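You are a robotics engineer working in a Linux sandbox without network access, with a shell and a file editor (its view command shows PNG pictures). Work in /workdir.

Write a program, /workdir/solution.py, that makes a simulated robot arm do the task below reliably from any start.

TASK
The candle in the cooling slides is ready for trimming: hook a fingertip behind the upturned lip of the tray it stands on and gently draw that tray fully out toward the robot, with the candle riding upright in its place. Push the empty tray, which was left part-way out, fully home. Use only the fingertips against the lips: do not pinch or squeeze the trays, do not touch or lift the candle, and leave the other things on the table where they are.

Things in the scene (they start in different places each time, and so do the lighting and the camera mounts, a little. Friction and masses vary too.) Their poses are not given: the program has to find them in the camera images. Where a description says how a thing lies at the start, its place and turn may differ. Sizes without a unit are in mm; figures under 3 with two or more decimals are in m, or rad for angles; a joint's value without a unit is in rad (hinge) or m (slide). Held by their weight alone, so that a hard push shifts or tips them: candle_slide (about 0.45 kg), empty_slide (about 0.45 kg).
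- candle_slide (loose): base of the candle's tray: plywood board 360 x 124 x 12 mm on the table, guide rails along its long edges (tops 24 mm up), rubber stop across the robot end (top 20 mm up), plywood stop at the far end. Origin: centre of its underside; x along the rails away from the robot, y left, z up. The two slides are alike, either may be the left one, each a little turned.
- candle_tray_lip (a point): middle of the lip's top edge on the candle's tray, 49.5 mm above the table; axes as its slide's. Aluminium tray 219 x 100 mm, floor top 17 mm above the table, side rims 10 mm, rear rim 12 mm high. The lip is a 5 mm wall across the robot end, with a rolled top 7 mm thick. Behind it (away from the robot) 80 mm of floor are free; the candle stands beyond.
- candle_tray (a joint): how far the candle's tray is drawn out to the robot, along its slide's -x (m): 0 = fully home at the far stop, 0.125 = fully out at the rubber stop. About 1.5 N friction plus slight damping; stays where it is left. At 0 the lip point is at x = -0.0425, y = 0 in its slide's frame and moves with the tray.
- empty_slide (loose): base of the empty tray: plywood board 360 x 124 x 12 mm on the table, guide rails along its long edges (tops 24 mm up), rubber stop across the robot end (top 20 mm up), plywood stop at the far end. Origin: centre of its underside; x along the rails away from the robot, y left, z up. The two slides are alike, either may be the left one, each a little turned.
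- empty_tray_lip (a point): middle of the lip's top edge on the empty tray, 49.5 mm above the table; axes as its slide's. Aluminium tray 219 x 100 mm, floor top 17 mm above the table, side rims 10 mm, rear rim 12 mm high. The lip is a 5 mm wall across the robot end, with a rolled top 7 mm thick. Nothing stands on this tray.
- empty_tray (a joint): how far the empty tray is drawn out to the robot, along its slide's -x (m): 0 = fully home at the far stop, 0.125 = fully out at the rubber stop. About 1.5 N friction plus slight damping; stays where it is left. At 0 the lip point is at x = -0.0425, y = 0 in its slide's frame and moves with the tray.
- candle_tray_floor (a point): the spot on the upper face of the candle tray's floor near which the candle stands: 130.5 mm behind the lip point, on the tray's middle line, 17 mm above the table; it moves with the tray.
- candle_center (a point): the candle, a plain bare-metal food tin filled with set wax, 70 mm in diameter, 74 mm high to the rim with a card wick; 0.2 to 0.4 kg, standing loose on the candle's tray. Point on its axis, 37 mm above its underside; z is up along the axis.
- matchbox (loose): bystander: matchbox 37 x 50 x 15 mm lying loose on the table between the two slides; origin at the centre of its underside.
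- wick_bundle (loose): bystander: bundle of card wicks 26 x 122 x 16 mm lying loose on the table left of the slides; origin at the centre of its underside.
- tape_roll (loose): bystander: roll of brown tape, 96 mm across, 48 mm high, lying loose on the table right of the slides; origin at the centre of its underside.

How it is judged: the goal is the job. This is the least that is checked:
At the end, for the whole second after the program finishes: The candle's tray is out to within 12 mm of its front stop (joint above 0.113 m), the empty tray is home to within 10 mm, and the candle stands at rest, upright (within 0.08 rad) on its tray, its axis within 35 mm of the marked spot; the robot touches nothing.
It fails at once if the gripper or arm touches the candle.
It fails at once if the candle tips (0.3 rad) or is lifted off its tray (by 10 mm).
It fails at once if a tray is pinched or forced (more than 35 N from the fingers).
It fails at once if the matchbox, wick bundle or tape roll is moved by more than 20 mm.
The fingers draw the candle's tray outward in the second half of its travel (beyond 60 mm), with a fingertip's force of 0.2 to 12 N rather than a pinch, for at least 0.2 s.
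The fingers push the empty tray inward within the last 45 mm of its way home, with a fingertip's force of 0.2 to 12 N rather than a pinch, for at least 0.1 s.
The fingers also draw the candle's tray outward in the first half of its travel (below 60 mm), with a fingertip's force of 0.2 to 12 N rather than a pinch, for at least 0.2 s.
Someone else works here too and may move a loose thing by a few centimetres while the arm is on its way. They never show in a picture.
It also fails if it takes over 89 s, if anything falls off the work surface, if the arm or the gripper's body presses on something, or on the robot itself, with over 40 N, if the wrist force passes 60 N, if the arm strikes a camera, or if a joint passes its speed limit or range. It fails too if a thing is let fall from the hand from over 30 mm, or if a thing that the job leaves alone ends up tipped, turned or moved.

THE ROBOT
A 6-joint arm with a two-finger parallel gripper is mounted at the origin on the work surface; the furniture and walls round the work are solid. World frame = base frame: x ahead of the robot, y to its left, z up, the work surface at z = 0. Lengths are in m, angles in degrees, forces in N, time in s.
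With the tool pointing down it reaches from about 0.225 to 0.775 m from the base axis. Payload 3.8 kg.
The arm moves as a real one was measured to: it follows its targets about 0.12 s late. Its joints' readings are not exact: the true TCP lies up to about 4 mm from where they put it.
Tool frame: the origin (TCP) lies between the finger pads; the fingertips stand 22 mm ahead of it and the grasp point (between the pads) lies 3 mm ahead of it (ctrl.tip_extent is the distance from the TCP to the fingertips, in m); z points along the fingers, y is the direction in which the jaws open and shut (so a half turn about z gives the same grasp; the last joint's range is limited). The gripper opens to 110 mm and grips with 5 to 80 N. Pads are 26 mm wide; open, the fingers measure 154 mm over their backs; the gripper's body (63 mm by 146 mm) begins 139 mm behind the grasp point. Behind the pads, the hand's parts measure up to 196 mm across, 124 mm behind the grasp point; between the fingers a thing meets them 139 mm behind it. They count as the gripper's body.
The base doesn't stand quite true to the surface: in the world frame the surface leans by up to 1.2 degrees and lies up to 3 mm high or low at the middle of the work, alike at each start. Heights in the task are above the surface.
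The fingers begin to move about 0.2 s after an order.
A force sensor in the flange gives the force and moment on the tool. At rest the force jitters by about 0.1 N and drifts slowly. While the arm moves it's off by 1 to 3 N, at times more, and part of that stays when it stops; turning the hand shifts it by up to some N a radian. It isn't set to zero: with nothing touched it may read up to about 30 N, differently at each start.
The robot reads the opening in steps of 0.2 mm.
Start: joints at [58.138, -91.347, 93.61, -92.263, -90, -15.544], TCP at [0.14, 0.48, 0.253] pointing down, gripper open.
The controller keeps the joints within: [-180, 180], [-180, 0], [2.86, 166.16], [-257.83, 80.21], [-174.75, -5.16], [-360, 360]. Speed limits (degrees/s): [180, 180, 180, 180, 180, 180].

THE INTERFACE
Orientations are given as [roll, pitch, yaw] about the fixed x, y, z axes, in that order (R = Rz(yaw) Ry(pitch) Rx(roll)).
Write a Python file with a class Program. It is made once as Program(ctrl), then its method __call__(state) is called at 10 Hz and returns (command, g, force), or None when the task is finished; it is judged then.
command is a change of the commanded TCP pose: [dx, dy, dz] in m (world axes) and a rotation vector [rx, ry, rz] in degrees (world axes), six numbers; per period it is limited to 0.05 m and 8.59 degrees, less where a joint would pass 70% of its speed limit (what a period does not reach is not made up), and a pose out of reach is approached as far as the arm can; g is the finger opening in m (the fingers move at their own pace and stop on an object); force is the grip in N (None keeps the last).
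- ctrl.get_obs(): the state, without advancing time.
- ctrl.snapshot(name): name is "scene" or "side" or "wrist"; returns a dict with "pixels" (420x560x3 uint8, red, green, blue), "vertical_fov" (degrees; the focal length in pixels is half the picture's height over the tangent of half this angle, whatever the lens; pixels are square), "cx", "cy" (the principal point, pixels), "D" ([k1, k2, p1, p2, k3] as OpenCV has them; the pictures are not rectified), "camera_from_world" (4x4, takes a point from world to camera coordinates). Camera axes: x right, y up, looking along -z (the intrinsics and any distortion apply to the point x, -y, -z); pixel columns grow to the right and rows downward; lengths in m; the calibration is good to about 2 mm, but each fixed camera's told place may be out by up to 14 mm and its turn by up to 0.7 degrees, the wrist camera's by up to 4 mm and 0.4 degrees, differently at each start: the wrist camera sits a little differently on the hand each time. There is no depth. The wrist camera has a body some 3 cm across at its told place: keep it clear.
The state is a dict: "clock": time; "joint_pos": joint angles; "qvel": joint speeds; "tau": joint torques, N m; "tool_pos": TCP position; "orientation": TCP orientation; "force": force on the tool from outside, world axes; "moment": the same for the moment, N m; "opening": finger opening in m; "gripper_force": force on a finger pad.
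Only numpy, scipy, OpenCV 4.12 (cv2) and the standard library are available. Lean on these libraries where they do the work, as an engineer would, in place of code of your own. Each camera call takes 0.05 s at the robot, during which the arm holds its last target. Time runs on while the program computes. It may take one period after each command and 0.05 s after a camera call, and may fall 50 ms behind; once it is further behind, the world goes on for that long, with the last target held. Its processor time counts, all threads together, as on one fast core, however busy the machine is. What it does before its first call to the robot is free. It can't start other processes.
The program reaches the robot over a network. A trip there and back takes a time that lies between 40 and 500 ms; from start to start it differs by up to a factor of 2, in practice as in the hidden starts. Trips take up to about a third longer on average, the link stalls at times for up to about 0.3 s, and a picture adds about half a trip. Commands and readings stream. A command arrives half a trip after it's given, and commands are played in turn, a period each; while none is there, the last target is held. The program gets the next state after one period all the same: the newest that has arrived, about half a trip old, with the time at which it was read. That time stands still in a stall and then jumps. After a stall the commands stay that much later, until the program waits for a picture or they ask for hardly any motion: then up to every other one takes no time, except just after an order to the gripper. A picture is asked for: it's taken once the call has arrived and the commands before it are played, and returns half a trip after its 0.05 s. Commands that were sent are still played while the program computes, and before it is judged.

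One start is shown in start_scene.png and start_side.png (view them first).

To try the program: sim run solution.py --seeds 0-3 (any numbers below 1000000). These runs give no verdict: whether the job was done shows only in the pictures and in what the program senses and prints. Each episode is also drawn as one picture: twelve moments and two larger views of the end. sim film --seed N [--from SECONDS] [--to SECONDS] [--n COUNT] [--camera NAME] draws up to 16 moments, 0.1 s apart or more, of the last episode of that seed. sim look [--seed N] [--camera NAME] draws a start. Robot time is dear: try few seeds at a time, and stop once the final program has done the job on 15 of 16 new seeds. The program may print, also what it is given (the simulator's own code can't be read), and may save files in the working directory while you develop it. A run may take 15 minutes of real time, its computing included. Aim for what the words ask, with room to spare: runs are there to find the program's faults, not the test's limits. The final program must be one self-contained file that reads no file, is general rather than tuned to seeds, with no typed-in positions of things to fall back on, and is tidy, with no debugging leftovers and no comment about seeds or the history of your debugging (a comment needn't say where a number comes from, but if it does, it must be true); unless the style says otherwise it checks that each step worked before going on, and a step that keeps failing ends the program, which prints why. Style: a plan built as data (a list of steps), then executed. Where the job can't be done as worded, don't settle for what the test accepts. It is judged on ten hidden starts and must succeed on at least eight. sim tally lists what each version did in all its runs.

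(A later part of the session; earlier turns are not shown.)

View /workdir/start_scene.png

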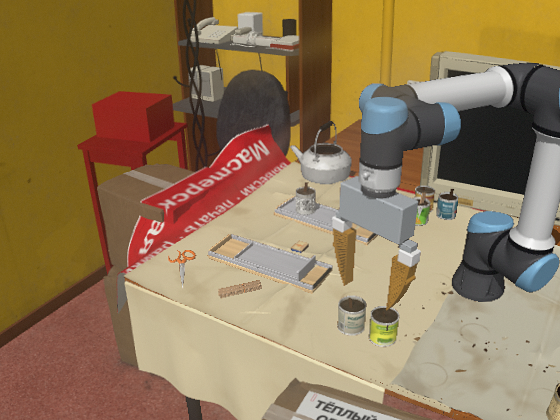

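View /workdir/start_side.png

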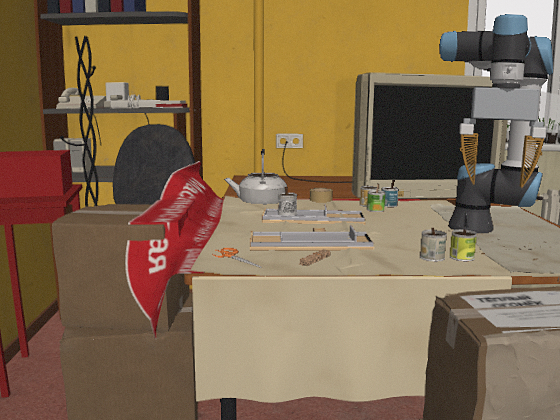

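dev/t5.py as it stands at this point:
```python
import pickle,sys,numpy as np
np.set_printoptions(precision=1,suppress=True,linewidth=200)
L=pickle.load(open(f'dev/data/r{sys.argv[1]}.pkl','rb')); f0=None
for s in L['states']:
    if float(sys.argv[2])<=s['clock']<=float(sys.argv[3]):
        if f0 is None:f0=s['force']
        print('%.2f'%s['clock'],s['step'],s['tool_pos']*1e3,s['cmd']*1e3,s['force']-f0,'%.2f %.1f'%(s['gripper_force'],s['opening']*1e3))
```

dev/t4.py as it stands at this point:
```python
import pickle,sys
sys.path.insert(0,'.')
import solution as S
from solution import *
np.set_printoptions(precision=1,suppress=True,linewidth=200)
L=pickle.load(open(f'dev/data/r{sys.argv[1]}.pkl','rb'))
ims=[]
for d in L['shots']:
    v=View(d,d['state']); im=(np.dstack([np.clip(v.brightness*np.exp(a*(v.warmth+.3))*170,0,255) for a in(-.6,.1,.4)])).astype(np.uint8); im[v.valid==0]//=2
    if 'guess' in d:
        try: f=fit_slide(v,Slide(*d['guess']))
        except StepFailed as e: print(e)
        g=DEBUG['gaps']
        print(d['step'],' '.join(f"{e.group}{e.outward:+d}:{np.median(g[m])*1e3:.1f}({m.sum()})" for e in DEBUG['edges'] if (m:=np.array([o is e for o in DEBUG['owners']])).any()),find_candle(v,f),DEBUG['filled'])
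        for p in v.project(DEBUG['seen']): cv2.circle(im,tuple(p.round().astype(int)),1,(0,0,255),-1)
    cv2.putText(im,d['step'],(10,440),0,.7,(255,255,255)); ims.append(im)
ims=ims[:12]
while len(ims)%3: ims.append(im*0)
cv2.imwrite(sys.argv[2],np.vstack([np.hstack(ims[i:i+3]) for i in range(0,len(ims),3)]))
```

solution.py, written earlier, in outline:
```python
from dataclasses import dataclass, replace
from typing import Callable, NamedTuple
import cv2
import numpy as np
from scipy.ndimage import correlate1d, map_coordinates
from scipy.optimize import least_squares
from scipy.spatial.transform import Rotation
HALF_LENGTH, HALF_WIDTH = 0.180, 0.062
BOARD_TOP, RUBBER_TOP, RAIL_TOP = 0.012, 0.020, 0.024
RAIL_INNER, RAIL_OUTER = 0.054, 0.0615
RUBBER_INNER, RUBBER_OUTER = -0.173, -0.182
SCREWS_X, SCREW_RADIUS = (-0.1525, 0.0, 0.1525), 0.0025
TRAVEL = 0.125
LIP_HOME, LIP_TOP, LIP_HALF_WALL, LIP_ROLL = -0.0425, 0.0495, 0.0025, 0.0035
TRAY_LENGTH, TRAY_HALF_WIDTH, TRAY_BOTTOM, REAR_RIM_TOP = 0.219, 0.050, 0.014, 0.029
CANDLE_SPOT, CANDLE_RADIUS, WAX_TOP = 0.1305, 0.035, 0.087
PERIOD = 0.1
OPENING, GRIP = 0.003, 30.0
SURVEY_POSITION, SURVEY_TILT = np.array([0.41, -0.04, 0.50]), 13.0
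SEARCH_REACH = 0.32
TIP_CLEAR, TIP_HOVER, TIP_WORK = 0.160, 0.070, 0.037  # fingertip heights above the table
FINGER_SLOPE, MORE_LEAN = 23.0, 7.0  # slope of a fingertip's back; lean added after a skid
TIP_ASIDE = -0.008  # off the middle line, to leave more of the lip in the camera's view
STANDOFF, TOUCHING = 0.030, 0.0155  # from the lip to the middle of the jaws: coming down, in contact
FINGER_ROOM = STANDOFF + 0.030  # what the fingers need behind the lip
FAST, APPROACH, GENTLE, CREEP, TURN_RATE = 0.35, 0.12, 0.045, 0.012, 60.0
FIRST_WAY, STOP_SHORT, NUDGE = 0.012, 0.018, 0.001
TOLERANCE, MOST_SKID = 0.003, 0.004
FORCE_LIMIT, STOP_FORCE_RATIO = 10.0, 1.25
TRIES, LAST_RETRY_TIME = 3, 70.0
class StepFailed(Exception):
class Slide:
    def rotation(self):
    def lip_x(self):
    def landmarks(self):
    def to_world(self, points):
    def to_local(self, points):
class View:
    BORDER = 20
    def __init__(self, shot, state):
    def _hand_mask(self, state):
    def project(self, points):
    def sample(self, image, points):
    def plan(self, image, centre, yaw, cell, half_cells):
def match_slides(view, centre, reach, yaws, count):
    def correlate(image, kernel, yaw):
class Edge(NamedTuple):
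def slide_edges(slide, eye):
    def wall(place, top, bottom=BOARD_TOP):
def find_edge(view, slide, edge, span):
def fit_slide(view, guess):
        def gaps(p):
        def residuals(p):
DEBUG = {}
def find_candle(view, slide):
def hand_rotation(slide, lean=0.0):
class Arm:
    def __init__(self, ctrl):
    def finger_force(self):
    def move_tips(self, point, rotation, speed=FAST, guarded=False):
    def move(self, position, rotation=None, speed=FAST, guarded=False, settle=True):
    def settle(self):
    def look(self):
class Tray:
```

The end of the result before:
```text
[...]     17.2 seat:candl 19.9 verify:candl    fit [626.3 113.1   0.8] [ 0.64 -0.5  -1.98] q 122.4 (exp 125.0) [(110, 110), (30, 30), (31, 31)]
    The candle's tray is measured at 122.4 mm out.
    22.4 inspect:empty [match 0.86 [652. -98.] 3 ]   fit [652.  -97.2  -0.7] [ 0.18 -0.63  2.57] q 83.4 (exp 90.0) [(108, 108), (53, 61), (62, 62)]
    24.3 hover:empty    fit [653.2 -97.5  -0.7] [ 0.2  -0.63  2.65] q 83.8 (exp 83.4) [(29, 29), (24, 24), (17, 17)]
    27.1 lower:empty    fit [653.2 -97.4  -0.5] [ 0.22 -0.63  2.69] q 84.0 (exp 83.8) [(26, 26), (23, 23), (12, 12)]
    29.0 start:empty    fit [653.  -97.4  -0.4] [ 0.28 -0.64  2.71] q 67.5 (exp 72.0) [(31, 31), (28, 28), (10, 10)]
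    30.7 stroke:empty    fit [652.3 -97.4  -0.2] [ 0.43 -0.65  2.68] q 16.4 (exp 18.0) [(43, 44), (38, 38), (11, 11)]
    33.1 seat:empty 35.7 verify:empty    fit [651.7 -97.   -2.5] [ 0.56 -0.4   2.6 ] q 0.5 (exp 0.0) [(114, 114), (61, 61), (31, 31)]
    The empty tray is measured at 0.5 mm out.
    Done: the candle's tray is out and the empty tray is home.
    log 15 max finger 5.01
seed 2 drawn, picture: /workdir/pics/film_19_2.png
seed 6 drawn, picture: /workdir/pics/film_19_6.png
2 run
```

```bash
cd /workdir; python3 dev/t5.py 16 11.5 21.4| awk 'NR%3==1'; echo; python3 dev/t5.py 16 31 40| awk 'NR%2'; echo;  python3 dev/t5.py 15 29 36.5| awk 'NR%3==1'; python3 dev/t4.py 16 dev/v.png
```

View /workdir/dev/v.png

```text
11.50 start:candl [532.1 172.2  58. ] [531.5 172.2  57.8] [0. 0. 0.] 0.00 3.0
12.22 start:candl [532.2 172.1  57.9] [523.3 173.2  57.2] [ 0.4  0.2 -0.2] 0.00 3.0
12.53 start:candl [528.7 172.6  57.6] [511.9 174.6  56.3] [ 0.7  0.1 -0.6] 0.00 3.0
12.79 start:candl [519.8 173.7  56.9] [506.6 175.3  55.9] [ 0.5  0.8 -0.3] 0.00 3.0
13.10 start:candl [509.8 174.9  56.4] [506.6 175.3  55.9] [2.3 0.2 1.9] 1.16 3.0
13.39 stroke:candl [507.  175.2  56.2] [506.4 175.3  55.9] [2.  0.3 2. ] 1.15 3.0
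14.14 stroke:candl [507.  175.2  56.2] [503.2 175.7  55.6] [2.  0.3 2.2] 1.17 3.0
14.44 stroke:candl [505.9 175.4  56.1] [496.5 176.5  55.1] [2.2 0.2 1.9] 1.13 3.0
14.75 stroke:candl [501.3 175.9  55.7] [486.7 177.7  54.4] [2.7 0.2 1.5] 1.15 3.0
15.05 stroke:candl [493.4 176.9  55.1] [474.8 179.2  53.4] [2.2 0.6 1.8] 1.16 3.0
15.37 stroke:candl [482.1 178.3  54.2] [461.8 180.8  52.4] [2.4 0.9 1.8] 1.13 3.0
15.66 stroke:candl [469.9 179.8  53.3] [448.8 182.4  51.4] [2.3 0.5 0.7] 0.95 3.0
15.95 stroke:candl [457.2 181.4  52.3] [436.9 183.9  50.5] [2.7 0.1 1.7] 1.17 3.0
16.22 stroke:candl [445.9 182.8  51.5] [427.2 185.1  49.8] [ 2.4 -0.4  1.8] 1.12 3.0
16.52 stroke:candl [434.2 184.2  50.6] [420.4 185.9  49.3] [ 2.4 -0.4  1.2] 1.11 3.0
16.79 stroke:candl [426.1 185.2  49.9] [417.2 186.3  49. ] [ 1.9 -0.2  0.7] 0.97 3.0
17.13 stroke:candl [419.6 186.   49.4] [417.  186.3  49. ] [2.  0.3 0.5] 0.96 3.0
17.47 seat:candl [417.4 186.3  49.2] [416.9 186.4  49. ] [1.7 0.2 0. ] 0.82 3.0
18.25 seat:candl [417.3 186.3  49.2] [415.7 186.5  48.9] [2.1 0.4 0.3] 0.83 3.0
18.54 seat:candl [416.8 186.4  49.1] [413.3 186.8  48.7] [1.9 0.4 0.3] 0.85 3.0
18.82 seat:candl [415.4 186.6  49. ] [410.2 187.2  48.5] [2.3 0.6 0.4] 0.87 3.0
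19.15 seat:candl [412.5 186.9  48.8] [406.8 187.6  48.2] [2.  0.5 0.8] 0.93 3.0
19.42 seat:candl [409.9 187.2  48.6] [403.8 188.   48. ] [2.3 0.2 0.5] 0.94 3.0
19.74 seat:candl [406.4 187.7  48.4] [401.8 188.2  47.8] [1.9 0.2 1.1] 1.00 3.0
20.03 seat:candl [403.7 188.   48.2] [401.1 188.3  47.8] [2.1 0.3 1.8] 1.11 3.0
20.32 seat:candl [402.  188.2  48.1] [401.1 188.3  47.8] [1.9 0.3 1.9] 1.16 3.0
20.61 seat:candl [401.5 188.3  48.1] [401.1 188.3  47.8] [2.1 0.2 1.7] 1.16 3.0
20.95 verify:candl [401.4 188.3  48. ] [408.6 187.4  48.4] [2.1 0.  1.6] 1.16 3.0
21.23 verify:candl [402.1 188.2  48. ] [412.6 186.9  52.7] [0.1 0.4 0.7] 0.55 3.0

31.54 start:empty [ 479.5 -142.9   51.4] [ 482.1 -143.9   51.1] [0. 0. 0.] 0.00 3.0
31.75 start:empty [ 479.5 -142.9   51.4] [ 488.8 -146.5   50.3] [ 0.1 -0.3 -0. ] 0.00 3.0
31.93 start:empty [ 480.7 -143.4   51.3] [ 496.5 -149.4   49.4] [-0.3  0.3 -0.2] 0.00 3.0
32.12 start:empty [ 485.6 -145.2   50.7] [ 501.5 -151.4   48.8] [-0.6 -0.  -0.4] 0.00 3.0
32.33 start:empty [ 493.2 -148.1   49.9] [ 502.2 -151.6   48.7] [-1.4  1.2  2.5] 1.38 3.0
32.56 start:empty [ 500.1 -150.8   49.1] [ 502.2 -151.6   48.7] [-1.9  0.5  2.9] 1.57 3.0
32.74 stroke:empty [ 502.  -151.6   48.9] [ 502.8 -151.9   48.6] [-1.9  0.8  2.9] 1.51 3.0
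33.38 stroke:empty [ 502.1 -151.6   48.9] [ 507.3 -153.6   48.1] [-2.   0.5  2.9] 1.50 3.0
33.53 stroke:empty [ 502.4 -151.7   48.8] [ 514.6 -156.4   47.2] [-2.3  0.8  3.3] 1.59 3.0
33.77 stroke:empty [ 506.  -153.1   48.4] [ 521.9 -159.2   46.4] [-1.9  1.   3.7] 1.67 3.0
33.96 stroke:empty [ 511.1 -155.1   47.8] [ 526.4 -160.9   45.8] [-1.7  0.   2.7] 1.69 3.0
34.13 stroke:empty [ 517.3 -157.4   47.1] [ 527.  -161.2   45.8] [-1.7  0.6  3.4] 1.66 3.0
34.36 stroke:empty [ 524.2 -160.1   46.2] [ 527.  -161.2   45.8] [-2.1  0.9  2.9] 1.55 3.0
34.47 stroke:empty [ 526.1 -160.8   46. ] [ 527.  -161.2   45.8] [-1.1  0.7  2.4] 1.49 3.0
35.29 seat:empty [ 527.  -161.2   45.9] [ 527.3 -161.3   45.7] [-2.   0.7  2.4] 1.47 3.0
35.50 seat:empty [ 527.  -161.2   45.9] [ 528.2 -161.6   45.6] [-1.6  0.8  2.3] 1.47 3.0
35.70 seat:empty [ 527.1 -161.3   45.9] [ 529.6 -162.2   45.4] [-1.8  0.6  2.6] 1.51 3.0
35.86 seat:empty [ 527.6 -161.5   45.9] [ 531.4 -162.9   45.2] [-1.3  0.7  2.7] 1.49 3.0
36.09 seat:empty [ 529.  -162.    45.7] [ 533.5 -163.7   45. ] [-2.   1.2  2.4] 1.52 3.0
36.30 seat:empty [ 530.6 -162.6   45.5] [ 535.6 -164.5   44.7] [-1.9  1.   2.6] 1.59 3.0
36.49 seat:empty [ 532.4 -163.3   45.3] [ 537.7 -165.3   44.5] [-2.4  0.8  2.5] 1.40 3.0
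36.67 seat:empty [ 534.3 -164.    45. ] [ 539.5 -166.    44.3] [-1.6  0.4  2.8] 1.45 3.0
36.89 seat:empty [ 536.7 -164.9   44.8] [ 540.9 -166.5   44.1] [-1.6  0.5  2.2] 1.36 3.0
37.08 seat:empty [ 538.4 -165.5   44.5] [ 541.8 -166.8   44. ] [-1.4  1.   2.1] 1.31 3.0
37.30 seat:empty [ 540.2 -166.2   44.3] [ 542.1 -167.    44. ] [-1.4  1.   2. ] 1.22 3.0
37.48 seat:empty [ 541.3 -166.6   44.2] [ 542.1 -167.    44. ] [-1.4  1.4  2.2] 1.29 3.0
37.59 seat:empty [ 541.6 -166.8   44.1] [ 542.4 -167.1   43.9] [-2.2  1.1  2.6] 1.61 3.0
37.84 seat:empty [ 541.9 -166.9   44.1] [ 542.9 -167.3   43.9] [-2.   0.9  2.6] 1.59 3.0
38.09 seat:empty [ 542.  -167.    44.1] [ 542.9 -167.3   43.9] [-2.2  1.   2.7] 1.60 3.0
38.30 seat:empty [ 542.4 -167.1   44. ] [ 542.9 -167.3   43.9] [-2.3  1.   2.6] 1.68 3.0
38.50 seat:empty [ 542.8 -167.2   44. ] [ 543.2 -167.4   43.8] [-2.4  0.9  2.9] 1.74 3.0
38.69 seat:empty [ 542.8 -167.2   44. ] [ 543.7 -167.6   43.8] [-2.3  0.8  2.9] 1.75 3.0
38.89 seat:empty [ 543.  -167.3   44. ] [ 543.8 -167.6   43.8] [-2.2  1.1  2.8] 1.79 3.0
39.07 verify:empty [ 543.4 -167.5   44. ] [ 542.8 -167.2   43.9] [-2.1  1.3  2.6] 1.66 3.0
39.24 verify:empty [ 543.6 -167.5   43.9] [ 537.1 -165.    44.6] [-2.3  1.   2.4] 1.62 3.0
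39.48 verify:empty [ 543.4 -167.5   43.9] [ 533.5 -163.7   45. ] [-1.3  0.5  1. ] 0.89 3.0
39.66 verify:empty [ 540.4 -166.3   44.2] [ 533.5 -163.7   61. ] [ 0.4 -0.5 -0.3] 0.00 3.0
39.89 verify:empty [ 534.8 -164.1   44.9] [ 533.5 -163.7  101.6] [ 0.1  0.4 -0.6] 0.00 3.0

29.04 start:empty [ 502.3 -112.6   55.9] [ 503.1 -112.6   55.8] [0. 0. 0.] 0.00 3.0
29.74 start:empty [ 502.6 -112.6   55.9] [ 512.4 -112.1   54.8] [ 0.3 -0.4 -0. ] 0.00 3.0
30.01 start:empty [ 507.5 -112.4   55.3] [ 523.9 -111.6   53.5] [0.6 0.6 0.5] 0.00 3.0
30.33 start:empty [ 519.9 -111.8   54.1] [ 526.7 -111.4   53.2] [-1.  -0.1  3. ] 1.59 3.0
30.63 start:empty [ 526.3 -111.5   53.3] [ 526.7 -111.4   53.2] [-1.4 -0.1  2.2] 1.26 3.0
31.30 stroke:empty [ 526.6 -111.5   53.3] [ 530.5 -111.3   52.8] [-1.1 -0.   2.2] 1.26 3.0
31.57 stroke:empty [ 527.8 -111.4   53.2] [ 540.7 -110.8   51.7] [-2. -0.  2.] 1.26 3.0
31.89 stroke:empty [ 535.9 -111.1   52.4] [ 553.8 -110.1   50.3] [-1.9  0.2  3.8] 1.97 3.0
32.18 stroke:empty [ 547.5 -110.6   51.2] [ 565.5 -109.6   49. ] [-0.   0.4  1.8] 0.96 3.0
32.48 stroke:empty [ 559.2 -110.    49.9] [ 571.7 -109.3   48.3] [-1.3  0.3  3.6] 1.80 3.0
32.81 stroke:empty [ 569.3 -109.5   48.8] [ 572.1 -109.3   48.3] [-0.5  0.8  2.8] 1.67 3.0
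33.12 seat:empty [ 572.  -109.3   48.4] [ 572.2 -109.3   48.3] [-1.   0.   3.1] 1.61 3.0
33.78 seat:empty [ 572.1 -109.4   48.5] [ 573.6 -109.2   48.1] [-1.2  0.1  2.8] 1.59 3.0
34.08 seat:empty [ 572.8 -109.3   48.4] [ 576.2 -109.1   47.8] [-1.2  0.   3.4] 1.62 3.0
34.38 seat:empty [ 575.  -109.2   48.2] [ 579.6 -108.9   47.4] [-0.5  0.6  3. ] 1.54 3.0
34.67 seat:empty [ 578.  -109.1   47.8] [ 583.1 -108.7   47.1] [-1.1  0.6  2.9] 1.62 3.0
34.98 seat:empty [ 581.6 -108.9   47.4] [ 585.7 -108.6   46.8] [-1.3  0.   2.8] 1.59 3.0
35.28 seat:empty [ 584.6 -108.7   47.1] [ 587.1 -108.5   46.6] [-1.6  0.3  3. ] 1.55 3.0
35.58 seat:empty [ 586.6 -108.6   46.9] [ 587.2 -108.5   46.6] [-1.   0.1  2.4] 1.58 3.0
35.87 verify:empty [ 586.9 -108.7   46.8] [ 580.  -108.9   47.4] [-2.8  0.   3.3] 2.45 3.0
36.18 verify:empty [ 583.9 -108.7   47. ] [ 576.2 -109.1   51.9] [0.5 0.4 0. ] 0.00 3.0
36.40 verify:empty [ 578.  -109.    47.6] [ 576.2 -109.1  103.3] [ 1.  -0.  -0.5] 0.00 3.0
inspect:candl end-1:0.0(6) end+1:0.0(6) end+1:-0.2(6) end+1:-0.4(6) end+1:-0.2(6) rail-1:-0.0(43) rail+1:-0.4(13) rail+1:-0.0(43) rail-1:0.4(13) end-1:0.0(31) tray-1:0.0(31) [0. 0.] 0.9286871552467346
hover:candl end-1:-0.2(6) end+1:-0.1(6) end+1:-0.4(6) end+1:-0.1(3) end+1:0.0(6) rail-1:0.1(11) rail+1:-0.4(6) rail+1:-0.0(43) rail-1:-0.0(13) end-1:0.0(31) tray-1:-0.0(16) [0. 0.] 0.9274051189422607
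lower:candl end-1:-0.4(6) end+1:-0.2(3) end+1:-0.4(6) end+1:-0.3(3) end+1:0.2(5) rail+1:-0.5(5) rail+1:0.0(43) rail-1:-0.0(12) end-1:0.1(31) tray-1:0.0(15) [0. 0.] 0.9057825803756714
start:candl end-1:-0.4(6) end+1:-0.4(3) end+1:0.0(3) end+1:-0.5(1) rail+1:-0.8(2) rail+1:0.0(43) rail-1:0.0(12) end-1:0.0(31) tray-1:0.0(11) [0. 0.] 0.9063321352005005
stroke:candl end-1:0.1(3) end+1:0.1(3) end+1:0.0(3) rail+1:0.0(30) rail-1:-0.0(1) end-1:0.1(18) tray-1:-0.0(11) [0. 0.] 0.8371148705482483
verify:candl end-1:0.2(6) end+1:-0.1(6) end+1:0.2(6) end+1:0.0(6) end+1:-0.4(6) rail-1:-0.0(43) rail+1:-0.4(12) rail+1:0.0(43) rail-1:0.4(12) tray+1:0.0(31) [0. 0.] 0.9179825782775879
inspect:empty end-1:0.0(6) end+1:-1.8(6) end+1:0.2(6) end+1:-0.6(6) end+1:-1.9(6) rail-1:0.0(43) rail+1:0.0(11) rail+1:-0.3(43) rail-1:0.1(11) end-1:0.4(31) tray-1:-0.4(31) tray+1:0.5(31) None 0.048527754843235016
hover:empty end-1:-0.4(3) end+1:-0.0(3) end+1:0.0(5) rail+1:0.0(28) rail-1:-0.0(6) end-1:-0.0(18) tray-1:-0.0(16) None 0.015606243163347244
lower:empty end-1:-0.4(3) end+1:-0.0(3) end+1:0.0(3) rail+1:-0.0(26) rail-1:-0.1(6) end-1:0.0(17) tray-1:-0.0(12) None 0.015606243163347244
start:empty end-1:-0.4(3) end+1:0.0(3) end+1:-0.0(3) rail+1:-0.0(28) rail-1:-0.0(7) end-1:0.0(23) tray-1:0.0(11) None 0.015531211160123348
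stroke:empty end-1:-0.8(3) end+1:-0.0(3) end+1:-0.0(3) rail+1:-0.0(32) rail-1:-0.1(11) end-1:-0.0(28) tray-1:0.0(11) None 0.01375869195908308
verify:empty end-1:-0.0(6) end+1:-0.1(6) end+1:0.0(6) end+1:-0.1(6) end+1:-0.3(6) rail-1:-0.0(43) rail+1:-0.4(14) rail+1:0.0(43) rail-1:0.4(14) end-1:-0.0(31) tray-1:-0.0(31) None 0.030067019164562225
```

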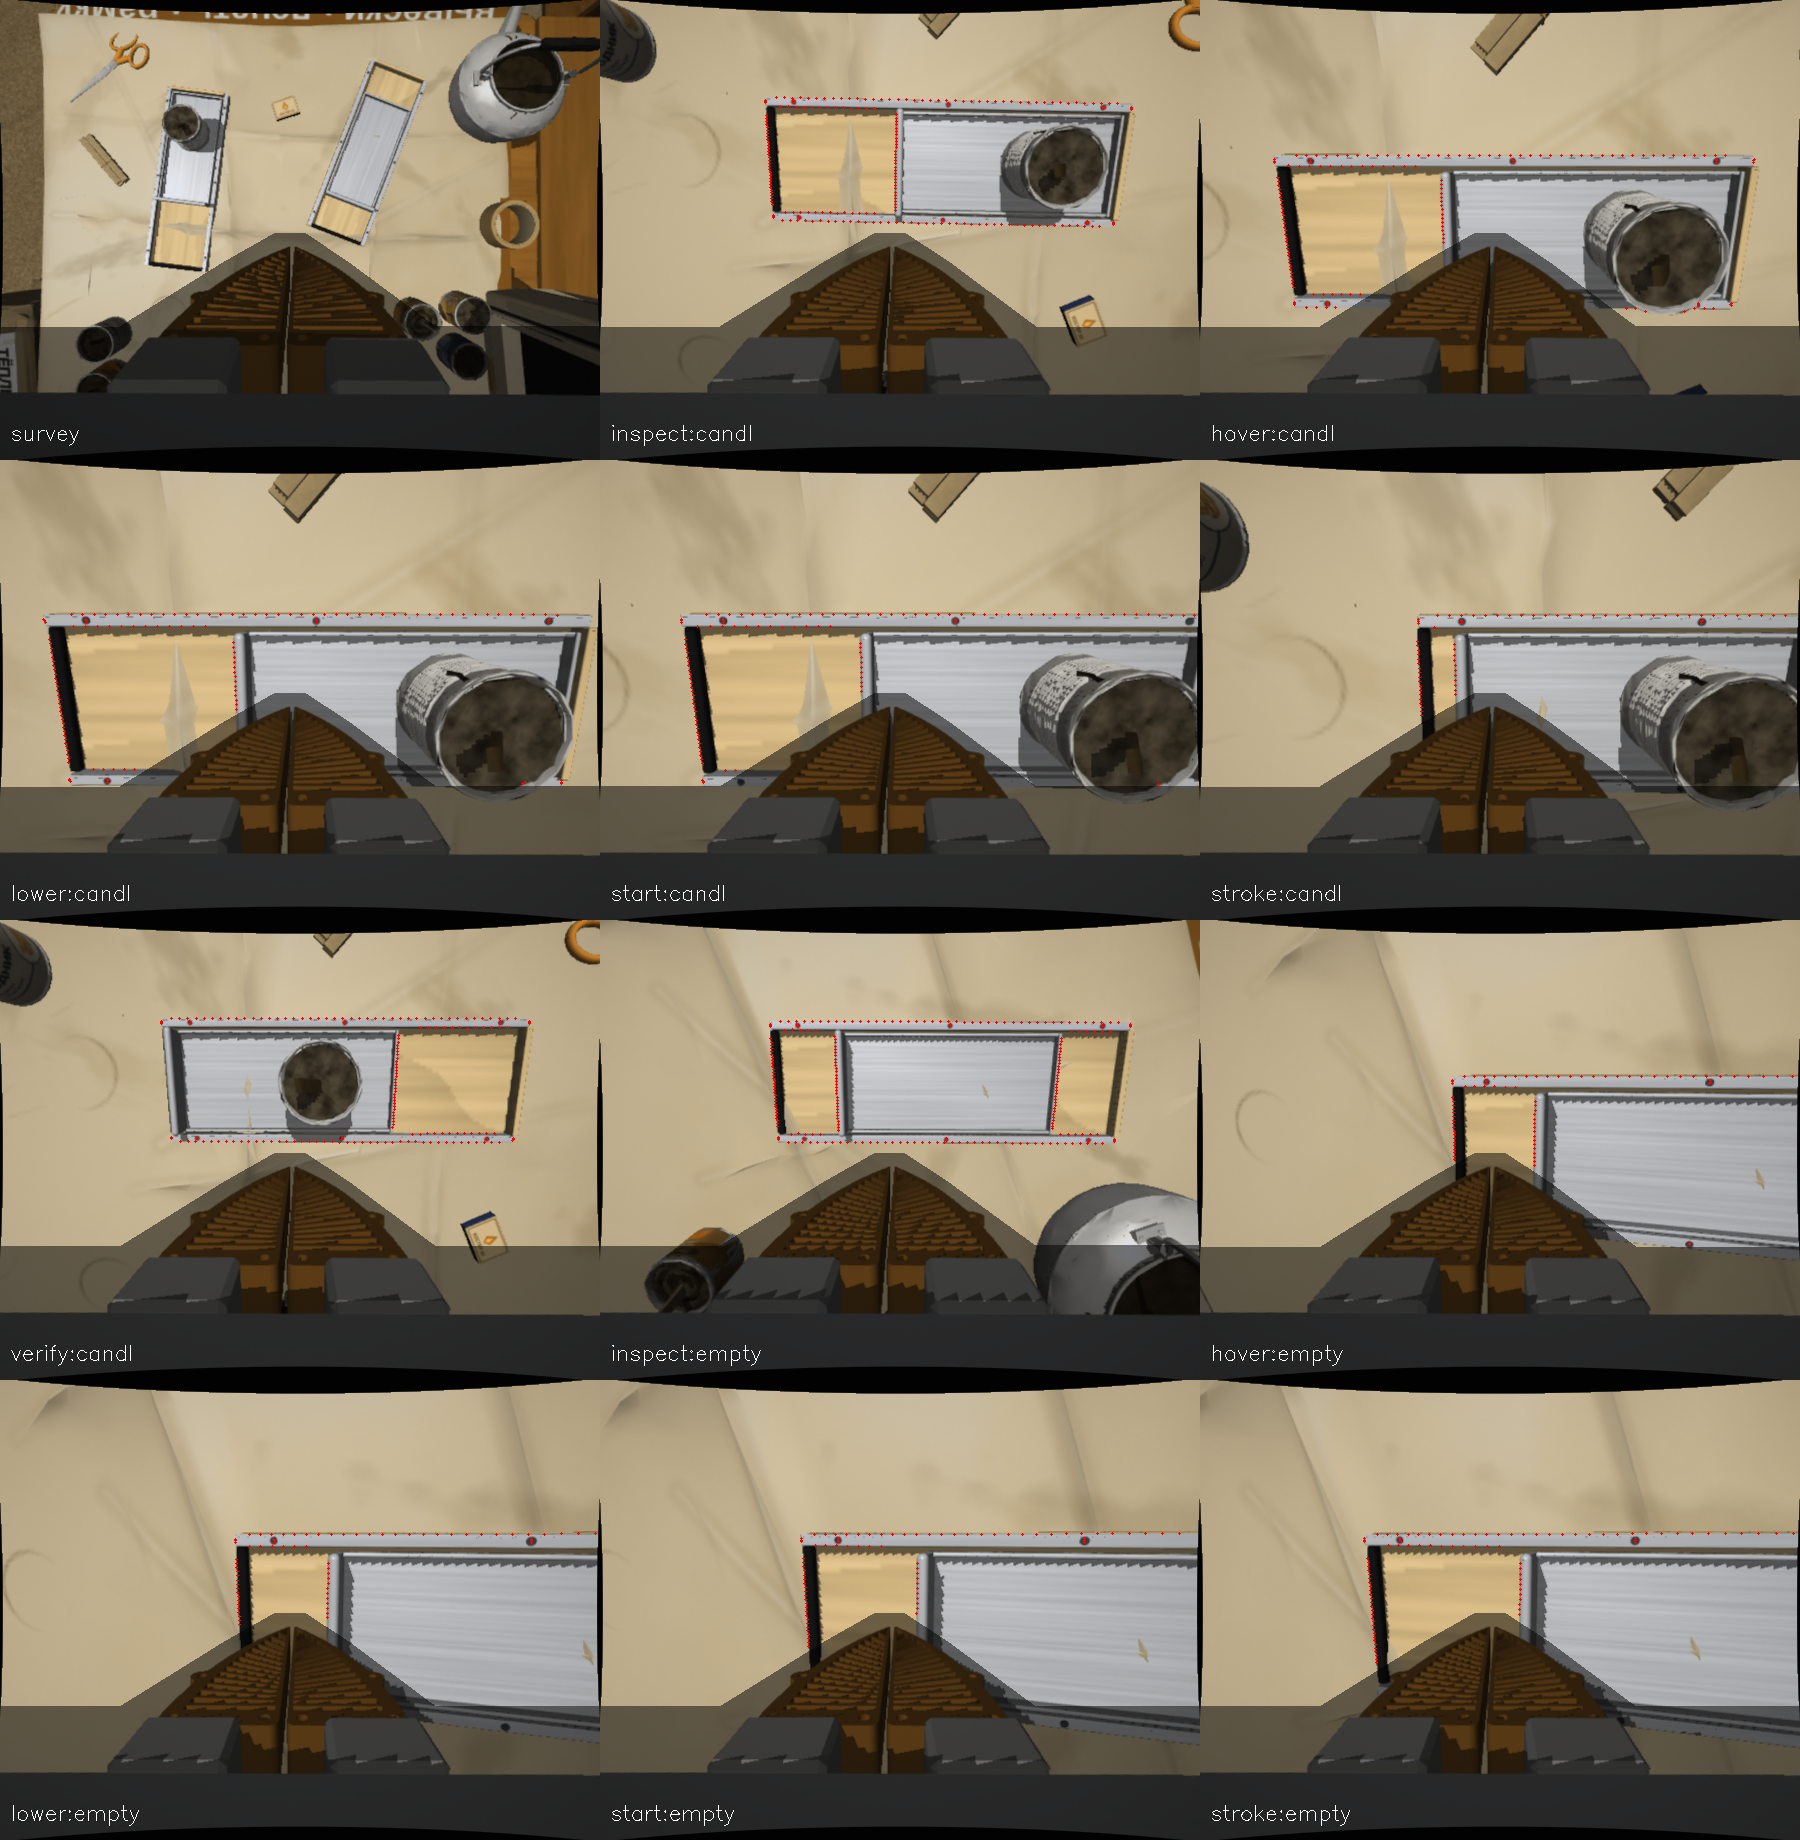

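```bash
cd /workdir; cat > dev/t8.py <<'E'
import pickle,sys
sys.path.insert(0,'.')
import solution as S
from solution import *
np.set_printoptions(precision=1,suppress=True,linewidth=200)
for TL in (.219,.2205,.2215,.2225):
  S.TRAY_LENGTH=TL; A=[];Q=[]
  for k in (5,8,9,10,11,12,15):
    for d in pickle.load(open(f'dev/data/r{k}.pkl','rb'))['shots']:
        if 'guess' in d and d['step'] in('inspect:empty','verify:candl'):
            v=View(d,d['state']); f=fit_slide(v,Slide(*d['guess'])); g=DEBUG['gaps']
            if d['step'][0]=='v': Q.append(f.drawn*1e3); continue
            r=[np.median(g[np.array([o is e for o in DEBUG['owners']])])*1e3 for e in DEBUG['edges']]
            if len(r)==12: A.append(r+[np.abs(g).mean()*1e4,np.degrees(f.angles[1])*10])
  print(TL,np.mean(A,0),np.array(Q))
E
python3 dev/t8.py 2>&1 | grep -v -i warn
```

```text
0.219 [-0.  -1.8  0.1 -0.6 -1.8  0.3 -0.2 -0.3  0.3  0.2 -0.5  0.5  4.2 -6.3] [125.1 124.7 124.7 125.2 124.9 124.9 122.4]
0.2205 [-0.1 -0.5  0.1 -0.2 -0.6  0.  -0.5  0.   0.6  0.1 -0.2  0.1  2.4 -4.1] [126.5 126.2 126.3 126.7 126.4 126.5 123.9]
0.2215 [-0.2  0.2  0.  -0.2 -0.2  0.  -0.5  0.   0.7 -0.   0.  -0.1  2.2 -2.9] [127.5 127.2 127.2 127.7 127.4 127.5 124.9]
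0.2225 [-0.3  0.6 -0.2 -0.2  0.3 -0.  -0.7  0.   0.7  0.   0.4 -0.4  3.3 -1.4] [128.5 128.2 128.3 128.7 128.4 128.5 125.9]
```

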